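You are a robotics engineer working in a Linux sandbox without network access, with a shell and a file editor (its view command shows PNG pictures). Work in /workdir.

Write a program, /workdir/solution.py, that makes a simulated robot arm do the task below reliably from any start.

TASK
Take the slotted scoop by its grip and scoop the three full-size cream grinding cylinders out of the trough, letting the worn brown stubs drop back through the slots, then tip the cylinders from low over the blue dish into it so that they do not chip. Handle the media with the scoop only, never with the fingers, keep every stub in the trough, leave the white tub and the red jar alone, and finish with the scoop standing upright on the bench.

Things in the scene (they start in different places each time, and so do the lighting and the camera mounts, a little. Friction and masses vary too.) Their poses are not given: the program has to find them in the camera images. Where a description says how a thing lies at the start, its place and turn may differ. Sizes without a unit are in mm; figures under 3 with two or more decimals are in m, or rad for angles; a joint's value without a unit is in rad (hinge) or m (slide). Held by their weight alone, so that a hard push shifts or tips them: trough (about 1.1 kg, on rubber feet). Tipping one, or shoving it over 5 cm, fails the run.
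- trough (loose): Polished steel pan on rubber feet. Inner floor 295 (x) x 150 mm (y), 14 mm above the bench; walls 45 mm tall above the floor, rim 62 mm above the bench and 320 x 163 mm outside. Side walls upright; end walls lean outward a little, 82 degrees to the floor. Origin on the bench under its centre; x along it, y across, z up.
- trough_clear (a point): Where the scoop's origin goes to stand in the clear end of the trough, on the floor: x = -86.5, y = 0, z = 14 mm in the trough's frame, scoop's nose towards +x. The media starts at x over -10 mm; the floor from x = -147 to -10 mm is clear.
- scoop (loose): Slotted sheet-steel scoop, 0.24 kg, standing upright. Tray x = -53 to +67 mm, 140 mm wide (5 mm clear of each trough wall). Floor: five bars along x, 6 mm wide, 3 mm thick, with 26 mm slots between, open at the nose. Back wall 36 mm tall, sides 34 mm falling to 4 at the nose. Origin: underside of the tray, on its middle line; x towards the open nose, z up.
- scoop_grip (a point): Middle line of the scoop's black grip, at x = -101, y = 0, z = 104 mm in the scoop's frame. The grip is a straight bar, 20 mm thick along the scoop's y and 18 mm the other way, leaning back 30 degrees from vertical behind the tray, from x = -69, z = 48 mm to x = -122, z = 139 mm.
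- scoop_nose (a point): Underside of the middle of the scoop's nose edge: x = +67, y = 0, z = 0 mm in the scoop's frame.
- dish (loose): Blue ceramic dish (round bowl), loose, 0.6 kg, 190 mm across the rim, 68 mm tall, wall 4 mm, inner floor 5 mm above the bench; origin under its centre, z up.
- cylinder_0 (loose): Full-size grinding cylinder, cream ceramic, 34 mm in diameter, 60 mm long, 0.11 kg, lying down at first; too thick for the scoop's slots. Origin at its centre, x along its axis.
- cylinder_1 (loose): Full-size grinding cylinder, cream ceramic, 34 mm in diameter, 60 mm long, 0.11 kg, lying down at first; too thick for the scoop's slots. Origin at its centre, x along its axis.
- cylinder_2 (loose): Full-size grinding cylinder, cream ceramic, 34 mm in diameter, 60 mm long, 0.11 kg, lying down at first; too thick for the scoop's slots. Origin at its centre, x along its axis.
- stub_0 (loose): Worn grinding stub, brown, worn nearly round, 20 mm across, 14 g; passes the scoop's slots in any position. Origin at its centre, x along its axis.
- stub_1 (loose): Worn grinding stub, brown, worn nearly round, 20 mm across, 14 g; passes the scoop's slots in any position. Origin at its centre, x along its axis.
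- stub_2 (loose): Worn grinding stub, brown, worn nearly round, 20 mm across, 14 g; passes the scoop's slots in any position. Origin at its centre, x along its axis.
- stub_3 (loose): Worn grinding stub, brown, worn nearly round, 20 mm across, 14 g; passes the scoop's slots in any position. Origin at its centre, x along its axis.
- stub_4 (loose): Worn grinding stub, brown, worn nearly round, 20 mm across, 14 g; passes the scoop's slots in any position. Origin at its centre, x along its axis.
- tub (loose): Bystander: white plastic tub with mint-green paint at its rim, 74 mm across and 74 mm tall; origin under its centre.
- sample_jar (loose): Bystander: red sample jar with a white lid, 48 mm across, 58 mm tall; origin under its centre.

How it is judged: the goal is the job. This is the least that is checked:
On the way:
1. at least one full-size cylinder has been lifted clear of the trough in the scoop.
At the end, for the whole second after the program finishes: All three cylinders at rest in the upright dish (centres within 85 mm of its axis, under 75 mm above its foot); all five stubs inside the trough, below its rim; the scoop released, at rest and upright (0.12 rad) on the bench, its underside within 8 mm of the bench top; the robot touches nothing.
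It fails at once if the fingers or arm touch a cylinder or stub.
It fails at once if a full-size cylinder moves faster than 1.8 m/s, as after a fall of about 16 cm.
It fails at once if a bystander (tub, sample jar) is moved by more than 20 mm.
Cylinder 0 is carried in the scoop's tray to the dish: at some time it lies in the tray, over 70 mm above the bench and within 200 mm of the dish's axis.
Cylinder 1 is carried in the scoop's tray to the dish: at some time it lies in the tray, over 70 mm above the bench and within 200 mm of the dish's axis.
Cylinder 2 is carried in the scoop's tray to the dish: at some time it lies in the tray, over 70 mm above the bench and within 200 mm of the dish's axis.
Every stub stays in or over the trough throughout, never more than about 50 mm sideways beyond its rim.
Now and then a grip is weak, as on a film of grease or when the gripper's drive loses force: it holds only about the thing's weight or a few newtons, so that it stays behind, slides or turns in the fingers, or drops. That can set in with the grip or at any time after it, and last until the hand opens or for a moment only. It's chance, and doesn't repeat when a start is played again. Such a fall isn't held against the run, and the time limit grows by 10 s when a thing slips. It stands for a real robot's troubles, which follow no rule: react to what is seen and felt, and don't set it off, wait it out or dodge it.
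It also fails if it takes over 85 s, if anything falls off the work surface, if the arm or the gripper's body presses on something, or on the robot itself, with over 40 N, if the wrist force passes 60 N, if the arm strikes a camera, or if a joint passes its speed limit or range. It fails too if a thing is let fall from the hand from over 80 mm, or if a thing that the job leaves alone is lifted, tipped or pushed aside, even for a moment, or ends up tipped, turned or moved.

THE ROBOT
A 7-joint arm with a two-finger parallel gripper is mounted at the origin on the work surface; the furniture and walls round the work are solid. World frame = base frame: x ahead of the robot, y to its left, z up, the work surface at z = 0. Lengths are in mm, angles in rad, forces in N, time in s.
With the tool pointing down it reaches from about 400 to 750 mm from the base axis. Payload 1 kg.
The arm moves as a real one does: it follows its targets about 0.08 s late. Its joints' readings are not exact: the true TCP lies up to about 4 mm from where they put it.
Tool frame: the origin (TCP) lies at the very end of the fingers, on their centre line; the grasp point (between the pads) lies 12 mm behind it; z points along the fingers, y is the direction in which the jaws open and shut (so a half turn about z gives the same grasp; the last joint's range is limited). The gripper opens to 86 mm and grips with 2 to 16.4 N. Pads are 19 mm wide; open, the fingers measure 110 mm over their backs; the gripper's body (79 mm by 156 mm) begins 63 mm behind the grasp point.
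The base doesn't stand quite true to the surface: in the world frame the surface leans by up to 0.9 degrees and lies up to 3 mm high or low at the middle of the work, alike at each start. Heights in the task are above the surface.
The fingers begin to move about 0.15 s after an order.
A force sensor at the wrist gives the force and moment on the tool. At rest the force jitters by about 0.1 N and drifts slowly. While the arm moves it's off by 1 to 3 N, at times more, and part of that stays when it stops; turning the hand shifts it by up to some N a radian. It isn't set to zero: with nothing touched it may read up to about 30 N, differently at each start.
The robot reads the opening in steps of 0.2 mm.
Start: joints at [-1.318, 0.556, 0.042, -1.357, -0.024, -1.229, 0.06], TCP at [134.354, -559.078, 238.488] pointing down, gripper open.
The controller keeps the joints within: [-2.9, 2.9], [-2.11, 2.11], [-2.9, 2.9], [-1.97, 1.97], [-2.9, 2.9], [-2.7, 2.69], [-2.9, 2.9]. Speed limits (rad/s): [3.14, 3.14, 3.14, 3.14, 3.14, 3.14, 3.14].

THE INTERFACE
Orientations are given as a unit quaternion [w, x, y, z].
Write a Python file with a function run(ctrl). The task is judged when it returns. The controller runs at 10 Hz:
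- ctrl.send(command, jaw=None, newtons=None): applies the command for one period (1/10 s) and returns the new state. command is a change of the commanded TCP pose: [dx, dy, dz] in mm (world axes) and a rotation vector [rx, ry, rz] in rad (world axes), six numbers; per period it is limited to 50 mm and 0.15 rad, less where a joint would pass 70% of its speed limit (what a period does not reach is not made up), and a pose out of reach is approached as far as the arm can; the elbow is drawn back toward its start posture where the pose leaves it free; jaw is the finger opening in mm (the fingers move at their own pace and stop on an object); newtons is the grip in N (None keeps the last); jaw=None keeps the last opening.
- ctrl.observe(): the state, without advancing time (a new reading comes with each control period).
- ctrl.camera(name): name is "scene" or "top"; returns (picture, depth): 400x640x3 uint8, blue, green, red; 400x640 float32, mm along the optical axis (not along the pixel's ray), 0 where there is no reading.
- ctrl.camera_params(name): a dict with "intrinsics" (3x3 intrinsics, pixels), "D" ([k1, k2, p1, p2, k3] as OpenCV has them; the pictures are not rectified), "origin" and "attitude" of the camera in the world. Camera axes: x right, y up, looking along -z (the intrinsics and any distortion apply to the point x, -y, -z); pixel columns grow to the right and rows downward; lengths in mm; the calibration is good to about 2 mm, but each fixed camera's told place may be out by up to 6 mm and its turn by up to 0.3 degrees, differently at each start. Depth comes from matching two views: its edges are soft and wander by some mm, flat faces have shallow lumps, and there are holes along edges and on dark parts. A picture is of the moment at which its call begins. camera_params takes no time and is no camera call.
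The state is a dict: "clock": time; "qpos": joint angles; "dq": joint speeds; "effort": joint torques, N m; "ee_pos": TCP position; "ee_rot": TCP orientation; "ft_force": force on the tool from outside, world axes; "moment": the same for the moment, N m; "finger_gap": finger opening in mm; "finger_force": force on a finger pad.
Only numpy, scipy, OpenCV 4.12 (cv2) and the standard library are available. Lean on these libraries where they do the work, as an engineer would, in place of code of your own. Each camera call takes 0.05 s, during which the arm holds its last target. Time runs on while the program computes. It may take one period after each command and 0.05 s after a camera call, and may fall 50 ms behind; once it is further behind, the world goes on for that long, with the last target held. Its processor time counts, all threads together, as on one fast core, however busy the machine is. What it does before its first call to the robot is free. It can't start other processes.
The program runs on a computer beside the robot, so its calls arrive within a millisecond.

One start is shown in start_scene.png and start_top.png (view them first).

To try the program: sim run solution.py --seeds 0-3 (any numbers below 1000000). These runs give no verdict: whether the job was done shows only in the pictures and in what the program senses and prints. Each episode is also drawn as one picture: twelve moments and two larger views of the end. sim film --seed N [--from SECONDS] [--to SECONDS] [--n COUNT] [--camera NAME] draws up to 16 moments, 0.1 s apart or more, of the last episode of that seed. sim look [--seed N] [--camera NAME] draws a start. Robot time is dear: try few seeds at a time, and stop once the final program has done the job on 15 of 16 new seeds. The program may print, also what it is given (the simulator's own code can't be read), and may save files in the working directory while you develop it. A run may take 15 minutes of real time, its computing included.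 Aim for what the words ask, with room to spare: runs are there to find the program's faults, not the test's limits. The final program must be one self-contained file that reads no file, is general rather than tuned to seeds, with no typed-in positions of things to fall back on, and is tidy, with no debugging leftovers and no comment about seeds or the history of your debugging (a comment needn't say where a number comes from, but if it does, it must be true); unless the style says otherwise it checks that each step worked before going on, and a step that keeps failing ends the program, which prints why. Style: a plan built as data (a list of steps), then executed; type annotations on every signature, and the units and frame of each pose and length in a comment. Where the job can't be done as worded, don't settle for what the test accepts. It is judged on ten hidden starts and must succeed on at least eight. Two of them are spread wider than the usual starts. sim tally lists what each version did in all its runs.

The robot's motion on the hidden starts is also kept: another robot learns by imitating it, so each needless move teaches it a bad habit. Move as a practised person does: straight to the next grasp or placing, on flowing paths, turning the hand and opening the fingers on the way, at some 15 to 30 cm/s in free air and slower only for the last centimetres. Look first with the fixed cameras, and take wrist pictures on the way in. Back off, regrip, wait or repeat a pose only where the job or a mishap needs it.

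View /workdir/start_scene.png

View /workdir/start_top.png

```bash
cd /workdir; ls -la; sim --help; sim run --help; sim look --help; sim film --help; python3 -V; nproc
```

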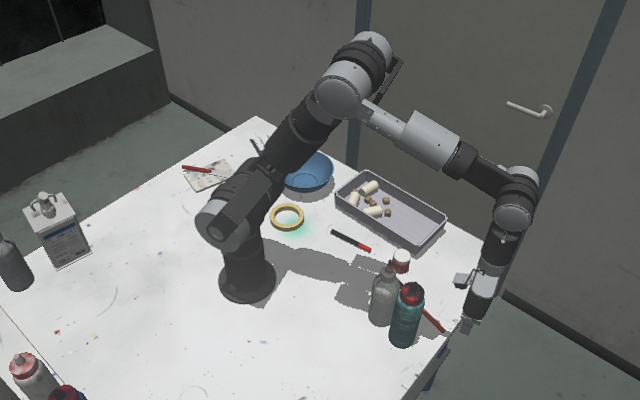

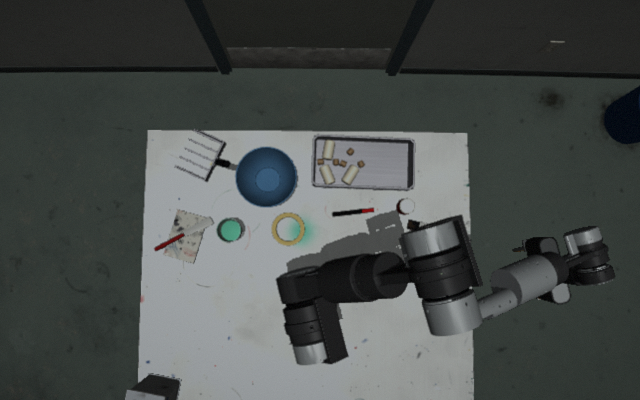

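```text
total 672
drwxr-xr-x  3 agent agent   4096 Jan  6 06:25 .
drwxr-xr-x 23 root  root    4096 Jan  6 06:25 ..
drwxr-xr-x  2 agent agent   4096 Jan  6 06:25 pics
-rw-r--r--  1 agent agent 330262 Jan  1  1970 start_scene.png
-rw-r--r--  1 agent agent 340396 Jan  1  1970 start_top.png
usage: sim [-h] {run,look,film,tally} ...

positional arguments:
  {run,look,film,tally}

options:
  -h, --help            show this help message and exit
usage: sim run [-h] [--seeds SEEDS] [--film] program

positional arguments:
  program

options:
  -h, --help     show this help message and exit
  --seeds SEEDS
  --film
usage: sim look [-h] [--seed SEED] [--camera CAMERA]

options:
  -h, --help       show this help message and exit
  --seed SEED
  --camera CAMERA
usage: sim film [-h] [--seed SEED] [--from START] [--to STOP] [--n N]
                [--camera CAMERA]

options:
  -h, --help       show this help message and exit
  --seed SEED
  --from START
  --to STOP
  --n N
  --camera CAMERA
Python 3.13.15
4
```

```bash
cd /workdir; for s in 0 1 2 3 4 5; do sim look --seed $s --camera top; done; sim look --seed 0; ls pics; python3 -c "import cv2,scipy,numpy;print(cv2.__version__,scipy.__version__,numpy.__version__)"; pip list 2>/dev/null
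```

```text
picture: /workdir/pics/look_1.png
picture: /workdir/pics/look_2.png
picture: /workdir/pics/look_3.png
picture: /workdir/pics/look_4.png
picture: /workdir/pics/look_5.png
picture: /workdir/pics/look_6.png
picture: /workdir/pics/look_7.png
look_1.png
look_2.png
look_3.png
look_4.png
look_5.png
look_6.png
look_7.png
4.12.0 1.16.1 2.3.5
```

```bash
cd /workdir; python3 -c "
import cv2,numpy as np
I=[cv2.imread(f'pics/look_{i}.png') for i in range(1,8)]
print([i.shape for i in I])
I=[cv2.resize(i,(640,400)) if i.shape[1]!=640 else i for i in I]
cv2.imwrite('m.png',np.vstack([np.hstack(I[0:2]),np.hstack(I[2:4]),np.hstack(I[4:6])]))
"
```

View /workdir/m.png

View /workdir/pics/look_7.png

```text
[(400, 640, 3), (400, 640, 3), (400, 640, 3), (400, 640, 3), (400, 640, 3), (400, 640, 3), (400, 640, 3)]
```

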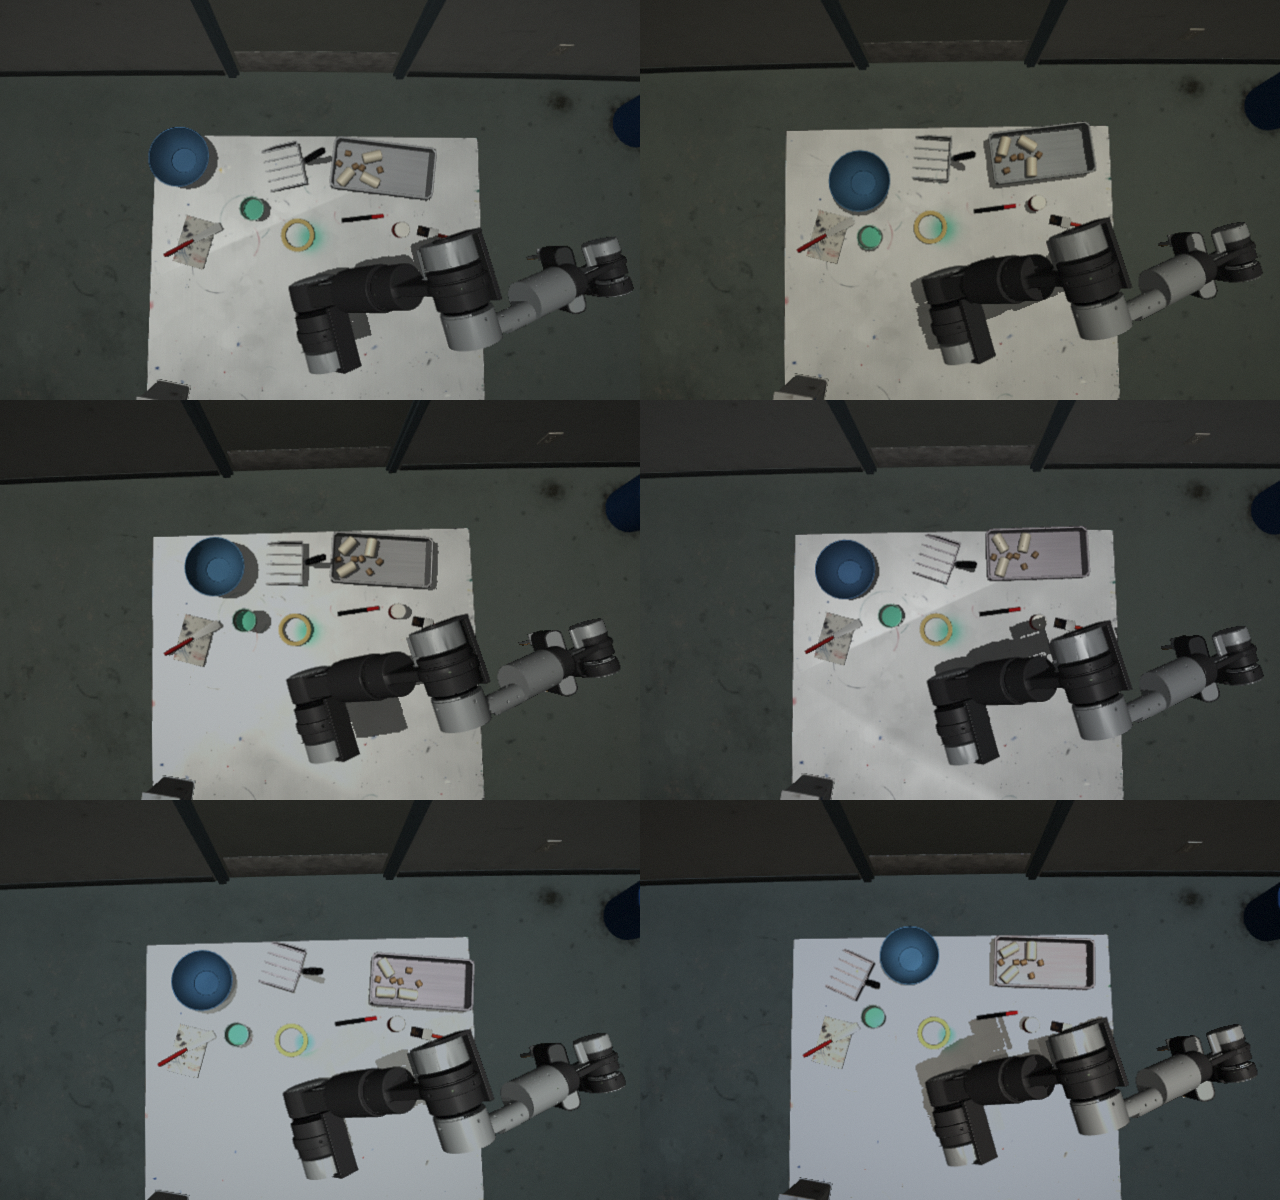

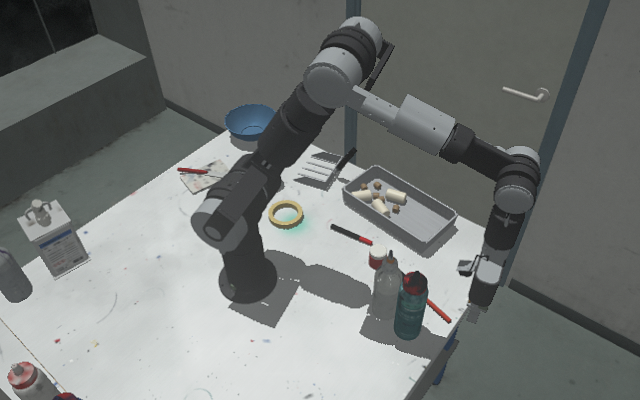

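```bash
cd /workdir; mkdir -p data; cat > probe.py <<'E'
import numpy as np, pickle, os, time
def run(ctrl):
    d={'state':ctrl.observe()}
    for n in ('top','scene'):
        d[n]=[ctrl.camera(n) for _ in range(3)]; d[n+'_p']=ctrl.camera_params(n)
    k=len(os.listdir('data'))
    fn=f'data/start_{time.time():.3f}.pkl'
    pickle.dump(d,open(fn,'wb'))
    print(fn,d['state'],d['top_p'],d['scene_p'])
E
sim run probe.py --seeds 0-7; ls data; sim tally
```

```text
seed 0: ran (1.6 s)
  peaks (forces smoothed over 0.04 s; joint_speed as a share of its limit): {'wrist_N': 0.17, 'joint_speed': 0.0}
  printed:
    data/start_1799216816.432.pkl {'clock': 0.0, 'qpos': array([-1.31869277,  0.55585673,  0.04354974, -1.36545076, -0.02167335,
           -1.22935593,  0.06035241]), 'dq': array([-0.00672926, -0.00142389, -0.00416161, -0.00037333, -0.00023808,
            0.00383833,  0.00053688]), 'effort': array([ 9.66278615e-02, -4.01429544e+01, -1.67035237e+00,  9.01244469e+00,
           -6.23267365e-01, -8.57395066e-02,  3.76132616e-02]), 'ee_pos': array([ 134.43989506, -555.35557945,  235.47838508]), 'ee_rot': array([-0.00351266,  0.78548725, -0.6188617 , -0.00276576]), 'ft_force': array([ 2.90932372,  5.31400062, -8.8832348 ]), 'moment': array([ 0.18357451, -0.01399448,  0.05047288]), 'finger_force': 0.0, 'finger_gap': 85.48400000000001} {'intrinsics': array([[438.8849658 ,   0.        , 312.86714934],
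           [  0.        , 438.8849658 , 198.99833027],
           [  0.        ,   0.        ,   1.        ]]), 'D': array([-0.04645095,  0.        ,  0.        ,  0.        ,  0.        ]), 'origin': array([ 220.7252941 ,   38.7219712 , 1394.79730905]), 'attitude': array([ 0.70735353,  0.03151102, -0.03767657, -0.70515141])} {'intrinsics': array([[510.45080392,   0.        , 321.79013629],
           [  0.        , 510.45080392, 191.29303993],
           [  0.        ,   0.        ,   1.        ]]), 'D': array([-0.04017694,  0.        ,  0.        ,  0.        ,  0.        ]), 'origin': array([-515.11182186, -688.49527091, 1128.87800351]), 'attitude': array([ 0.82594941,  0.35587105, -0.16190671, -0.40613986])}
seed 1: ran (1.6 s)
  peaks (forces smoothed over 0.04 s; joint_speed as a share of its limit): {'wrist_N': 0.17, 'joint_speed': 0.0}
  printed:
    data/start_1799216816.396.pkl {'clock': 0.0, 'qpos': array([-1.31865936,  0.55588735,  0.04350315, -1.36548402, -0.02166391,
           -1.22926757,  0.06028638]), 'dq': array([-6.36913415e-03, -5.09296010e-04,  5.36952715e-04,  1.75716287e-03,
            7.10508405e-05,  1.96898327e-03,  1.24243604e-03]), 'effort': array([ 1.02064450e-01, -4.01025011e+01, -1.65090495e+00,  9.06059991e+00,
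           -5.87232007e-01, -7.02025744e-02,  3.69798705e-02]), 'ee_pos': array([ 134.44081503, -555.36313871,  235.45187185]), 'ee_rot': array([-0.00350029,  0.78550497, -0.6188393 , -0.00276002]), 'ft_force': array([ 0.71461572, -5.26400212, -2.29600474]), 'moment': array([ 0.01346398, -0.01160096,  0.0190703 ]), 'finger_force': 0.0, 'finger_gap': 85.48400000000001} {'intrinsics': array([[438.8849658 ,   0.        , 312.86714934],
           [  0.        , 438.8849658 , 198.99833027],
           [  0.        ,   0.        ,   1.        ]]), 'D': array([-0.04645095,  0.        ,  0.        ,  0.        ,  0.        ]), 'origin': array([ 220.48625931,   27.99984894, 1390.39028315]), 'attitude': array([-0.69994679, -0.02136643,  0.0305245 ,  0.71322242])} {'intrinsics': array([[510.45080392,   0.        , 321.79013629],
           [  0.        , 510.45080392, 191.29303993],
           [  0.        ,   0.        ,   1.        ]]), 'D': array([-0.04017694,  0.        ,  0.        ,  0.        ,  0.        ]), 'origin': array([-498.93187257, -670.09216268, 1131.36114769]), 'attitude': array([ 0.82932448,  0.3561051 , -0.1698918 , -0.39566002])}
seed 2: ran (1.6 s)
  peaks (forces smoothed over 0.04 s; joint_speed as a share of its limit): {'wrist_N': 0.17, 'joint_speed': 0.0}
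  printed:
    data/start_1799216816.423.pkl {'clock': 0.0, 'qpos': array([-1.3186144 ,  0.55588849,  0.04352464, -1.36545388, -0.02170026,
           -1.22924077,  0.06030864]), 'dq': array([-0.00273135,  0.0004733 , -0.00064617, -0.00216873, -0.00023296,
            0.00071239,  0.00048117]), 'effort': array([ 9.58980670e-02, -4.01396327e+01, -1.71136573e+00,  9.01200344e+00,
           -6.12184729e-01, -8.29939933e-02, -6.14346517e-03]), 'ee_pos': array([ 134.47277899, -555.38014404,  235.46141326]), 'ee_rot': array([-0.00347465,  0.78552136, -0.61881871, -0.00274361]), 'ft_force': array([-0.22000553, -1.8431128 , -7.67604785]), 'moment': array([ 0.03048363, -0.11539257,  0.02589004]), 'finger_force': 0.0, 'finger_gap': 85.48400000000001} {'intrinsics': array([[438.8849658 ,   0.        , 312.86714934],
           [  0.        , 438.8849658 , 198.99833027],
           [  0.        ,   0.        ,   1.        ]]), 'D': array([-0.04645095,  0.        ,  0.        ,  0.        ,  0.        ]), 'origin': array([ 206.85748621,   20.68038189, 1419.35886377]), 'attitude': array([-0.69589793, -0.03249388,  0.03449715,  0.7165753 ])} {'intrinsics': array([[510.45080392,   0.        , 321.79013629],
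           [  0.        , 510.45080392, 191.29303993],
           [  0.        ,   0.        ,   1.        ]]), 'D': array([-0.04017694,  0.        ,  0.        ,  0.        ,  0.        ]), 'origin': array([-519.74724282, -688.73423963, 1137.48804782]), 'attitude': array([ 0.83204893,  0.35237755, -0.16959646, -0.3933976 ])}
seed 3: ran (1.65 s, 0.05 s of it while the program computed)
  peaks (forces smoothed over 0.04 s; joint_speed as a share of its limit): {'wrist_N': 0.17, 'joint_speed': 0.0}
  printed:
    data/start_1799216816.154.pkl {'clock': 0.0, 'qpos': array([-1.3186468 ,  0.55588248,  0.04349127, -1.36545768, -0.02161895,
           -1.22928517,  0.06031917]), 'dq': array([-0.00401686,  0.00095935, -0.00260803, -0.00159533, -0.0014261 ,
           -0.00139881,  0.00016001]), 'effort': array([  0.13696879, -40.12235767,  -1.69024546,   8.97505928,
            -0.61323644,  -0.05951384,   0.04542266]), 'ee_pos': array([ 134.455491  , -555.36335258,  235.46208169]), 'ee_rot': array([-0.00351108,  0.7854907 , -0.61885742, -0.00274446]), 'ft_force': array([2.56843871, 0.12564581, 0.50544561]), 'moment': array([-0.00415264, -0.03516602,  0.0177731 ]), 'finger_force': 0.0, 'finger_gap': 85.48400000000001} {'intrinsics': array([[438.8849658 ,   0.        , 312.86714934],
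           [  0.        , 438.8849658 , 198.99833027],
           [  0.        ,   0.        ,   1.        ]]), 'D': array([-0.04645095,  0.        ,  0.        ,  0.        ,  0.        ]), 'origin': array([ 222.09025723,   20.21803556, 1414.22658132]), 'attitude': array([-0.70215309, -0.02719855,  0.03002176,  0.71087268])} {'intrinsics': array([[510.45080392,   0.        , 321.79013629],
           [  0.        , 510.45080392, 191.29303993],
           [  0.        ,   0.        ,   1.        ]]), 'D': array([-0.04017694,  0.        ,  0.        ,  0.        ,  0.        ]), 'origin': array([-510.17981789, -677.02827615, 1141.63630833]), 'attitude': array([ 0.83881445,  0.35298445, -0.17264396, -0.37681078])}
seed 4: ran (1.6 s)
  peaks (forces smoothed over 0.04 s; joint_speed as a share of its limit): {'wrist_N': 0.17, 'joint_speed': 0.0}
  printed:
    data/start_1799216823.375.pkl {'clock': 0.0, 'qpos': array([-1.31865149,  0.55588876,  0.0435152 , -1.36543089, -0.02165694,
           -1.22928745,  0.06024668]), 'dq': array([-0.00497858, -0.00149757, -0.00325264,  0.00020748, -0.00048157,
           -0.00039368,  0.00015363]), 'effort': array([ 1.10415465e-01, -4.01723718e+01, -1.70502844e+00,  9.01942211e+00,
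           -6.31639188e-01, -2.97379412e-02, -1.59432915e-02]), 'ee_pos': array([ 134.45761249, -555.37687889,  235.46760568]), 'ee_rot': array([-0.00349633,  0.78552183, -0.61881799, -0.00274321]), 'ft_force': array([-6.54646946, -0.67122611, -1.90910934]), 'moment': array([-0.0287719 ,  0.17824878,  0.06281119]), 'finger_force': 0.0, 'finger_gap': 85.48400000000001} {'intrinsics': array([[438.8849658 ,   0.        , 312.86714934],
           [  0.        , 438.8849658 , 198.99833027],
           [  0.        ,   0.        ,   1.        ]]), 'D': array([-0.04645095,  0.        ,  0.        ,  0.        ,  0.        ]), 'origin': array([ 222.66465913,   26.18246387, 1386.99332579]), 'attitude': array([-0.6947472 , -0.03037469,  0.04040462,  0.71747556])} {'intrinsics': array([[510.45080392,   0.        , 321.79013629],
           [  0.        , 510.45080392, 191.29303993],
           [  0.        ,   0.        ,   1.        ]]), 'D': array([-0.04017694,  0.        ,  0.        ,  0.        ,  0.        ]), 'origin': array([-503.65245311, -666.13764826, 1153.00492186]), 'attitude': array([ 0.83378324,  0.34493968, -0.16809139, -0.39694761])}
seed 5: ran (1.6 s)
  peaks (forces smoothed over 0.04 s; joint_speed as a share of its limit): {'wrist_N': 0.17, 'joint_speed': 0.0}
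  printed:
    data/start_1799216823.352.pkl {'clock': 0.0, 'qpos': array([-1.31864428,  0.55585333,  0.04350652, -1.36550862, -0.0216506 ,
           -1.22932943,  0.06023656]), 'dq': array([-0.00547447, -0.00258698, -0.00137314, -0.00041172, -0.00034057,
           -0.00300642, -0.00127422]), 'effort': array([  0.12728847, -40.18219721,  -1.66795228,   8.95643882,
            -0.6389391 ,  -0.09304052,   0.05412167]), 'ee_pos': array([ 134.44655296, -555.3327131 ,  235.46265093]), 'ee_rot': array([-0.00352061,  0.78552465, -0.61881412, -0.00277778]), 'ft_force': array([ 1.10048807, -6.20829207, -1.25568417]), 'moment': array([-0.4191666 , -0.03170479, -0.20079347]), 'finger_force': 0.0, 'finger_gap': 85.48400000000001} {'intrinsics': array([[438.8849658 ,   0.        , 312.86714934],
           [  0.        , 438.8849658 , 198.99833027],
           [  0.        ,   0.        ,   1.        ]]), 'D': array([-0.04645095,  0.        ,  0.        ,  0.        ,  0.        ]), 'origin': array([ 197.18697455,   26.58012103, 1417.0871273 ]), 'attitude': array([-0.69925254, -0.03388174,  0.04097704,  0.71289466])} {'intrinsics': array([[510.45080392,   0.        , 321.79013629],
           [  0.        , 510.45080392, 191.29303993],
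           [  0.        ,   0.        ,   1.        ]]), 'D': array([-0.04017694,  0.        ,  0.        ,  0.        ,  0.        ]), 'origin': array([-508.20509597, -660.82728678, 1129.92507044]), 'attitude': array([ 0.82349264,  0.36023655, -0.17240049, -0.4029486 ])}
seed 6: ran (1.6 s)
  peaks (forces smoothed over 0.04 s; joint_speed as a share of its limit): {'wrist_N': 0.17, 'joint_speed': 0.0}
  printed:
    data/start_1799216824.780.pkl {'clock': 0.0, 'qpos': array([-1.31869577,  0.55584785,  0.04350531, -1.36547201, -0.02171136,
           -1.22924654,  0.06029436]), 'dq': array([-0.00410419, -0.00169037, -0.00290791,  0.00038964, -0.00092486,
           -0.00054414,  0.00038685]), 'effort': array([ 1.44721895e-01, -4.01045973e+01, -1.66862595e+00,  9.01970164e+00,
           -6.56814414e-01, -6.22581296e-02,  8.73610908e-03]), 'ee_pos': array([ 134.41244312, -555.3856673 ,  235.48022099]), 'ee_rot': array([-0.00346101,  0.78549685, -0.6188499 , -0.0027431 ]), 'ft_force': array([-2.65922919,  7.15974948,  0.77404975]), 'moment': array([ 0.22602036,  0.10448083, -0.1888368 ]), 'finger_force': 0.0, 'finger_gap': 85.48400000000001} {'intrinsics': array([[438.8849658 ,   0.        , 312.86714934],
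           [  0.        , 438.8849658 , 198.99833027],
           [  0.        ,   0.        ,   1.        ]]), 'D': array([-0.04645095,  0.        ,  0.        ,  0.        ,  0.        ]), 'origin': array([ 204.97029787,    7.86321311, 1418.09131545]), 'attitude': array([ 0.71480255,  0.03118841, -0.03366083, -0.69781913])} {'intrinsics': array([[510.45080392,   0.        , 321.79013629],
           [  0.        , 510.45080392, 191.29303993],
           [  0.        ,   0.        ,   1.        ]]), 'D': array([-0.04017694,  0.        ,  0.        ,  0.        ,  0.        ]), 'origin': array([-497.2989458 , -660.44374032, 1153.96793916]), 'attitude': array([ 0.82737386,  0.3531306 , -0.16584021, -0.40403997])}
seed 7: ran (1.6 s)
  peaks (forces smoothed over 0.04 s; joint_speed as a share of its limit): {'wrist_N': 0.17, 'joint_speed': 0.0}
  printed:
    data/start_1799216825.492.pkl {'clock': 0.0, 'qpos': array([-1.31868353,  0.5558899 ,  0.04349819, -1.36552145, -0.02165667,
           -1.22931861,  0.06029261]), 'dq': array([-0.00415506, -0.00018778, -0.00010103, -0.00178473, -0.00051859,
            0.00106311, -0.0007686 ]), 'effort': array([  0.17963418, -40.16768327,  -1.73590617,   9.05713699,
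            -0.63461355,  -0.12923101,   0.0405865 ]), 'ee_pos': array([ 134.41787363, -555.33519634,  235.43823262]), 'ee_rot': array([-0.00352819,  0.78549361, -0.61885339, -0.0027961 ]), 'ft_force': array([ 1.52210605, -5.01187366,  0.52193798]), 'moment': array([-0.12252993, -0.03829253, -0.03589867]), 'finger_force': 0.0, 'finger_gap': 85.48400000000001} {'intrinsics': array([[438.8849658 ,   0.        , 312.86714934],
           [  0.        , 438.8849658 , 198.99833027],
           [  0.        ,   0.        ,   1.        ]]), 'D': array([-0.04645095,  0.        ,  0.        ,  0.        ,  0.        ]), 'origin': array([ 221.79485507,   36.90197258, 1387.04372475]), 'attitude': array([-0.70135614, -0.01643389,  0.04031443,  0.71148032])} {'intrinsics': array([[510.45080392,   0.        , 321.79013629],
           [  0.        , 510.45080392, 191.29303993],
           [  0.        ,   0.        ,   1.        ]]), 'D': array([-0.04017694,  0.        ,  0.        ,  0.        ,  0.        ]), 'origin': array([-529.05266672, -681.84847676, 1125.83234025]), 'attitude': array([ 0.82021278,  0.36157412, -0.17454989, -0.40748924])}
8 run
start_1799216816.154.pkl
start_1799216816.396.pkl
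start_1799216816.423.pkl
start_1799216816.432.pkl
start_1799216823.352.pkl
start_1799216823.375.pkl
start_1799216824.780.pkl
start_1799216825.492.pkl
version 1, probe.py: 8 runs, on seeds 0-7; peak wrist force 0 N, highest fall 0 mm, largest shift of a thing to be left alone 0 mm
The program as it stands hasn't run.
```

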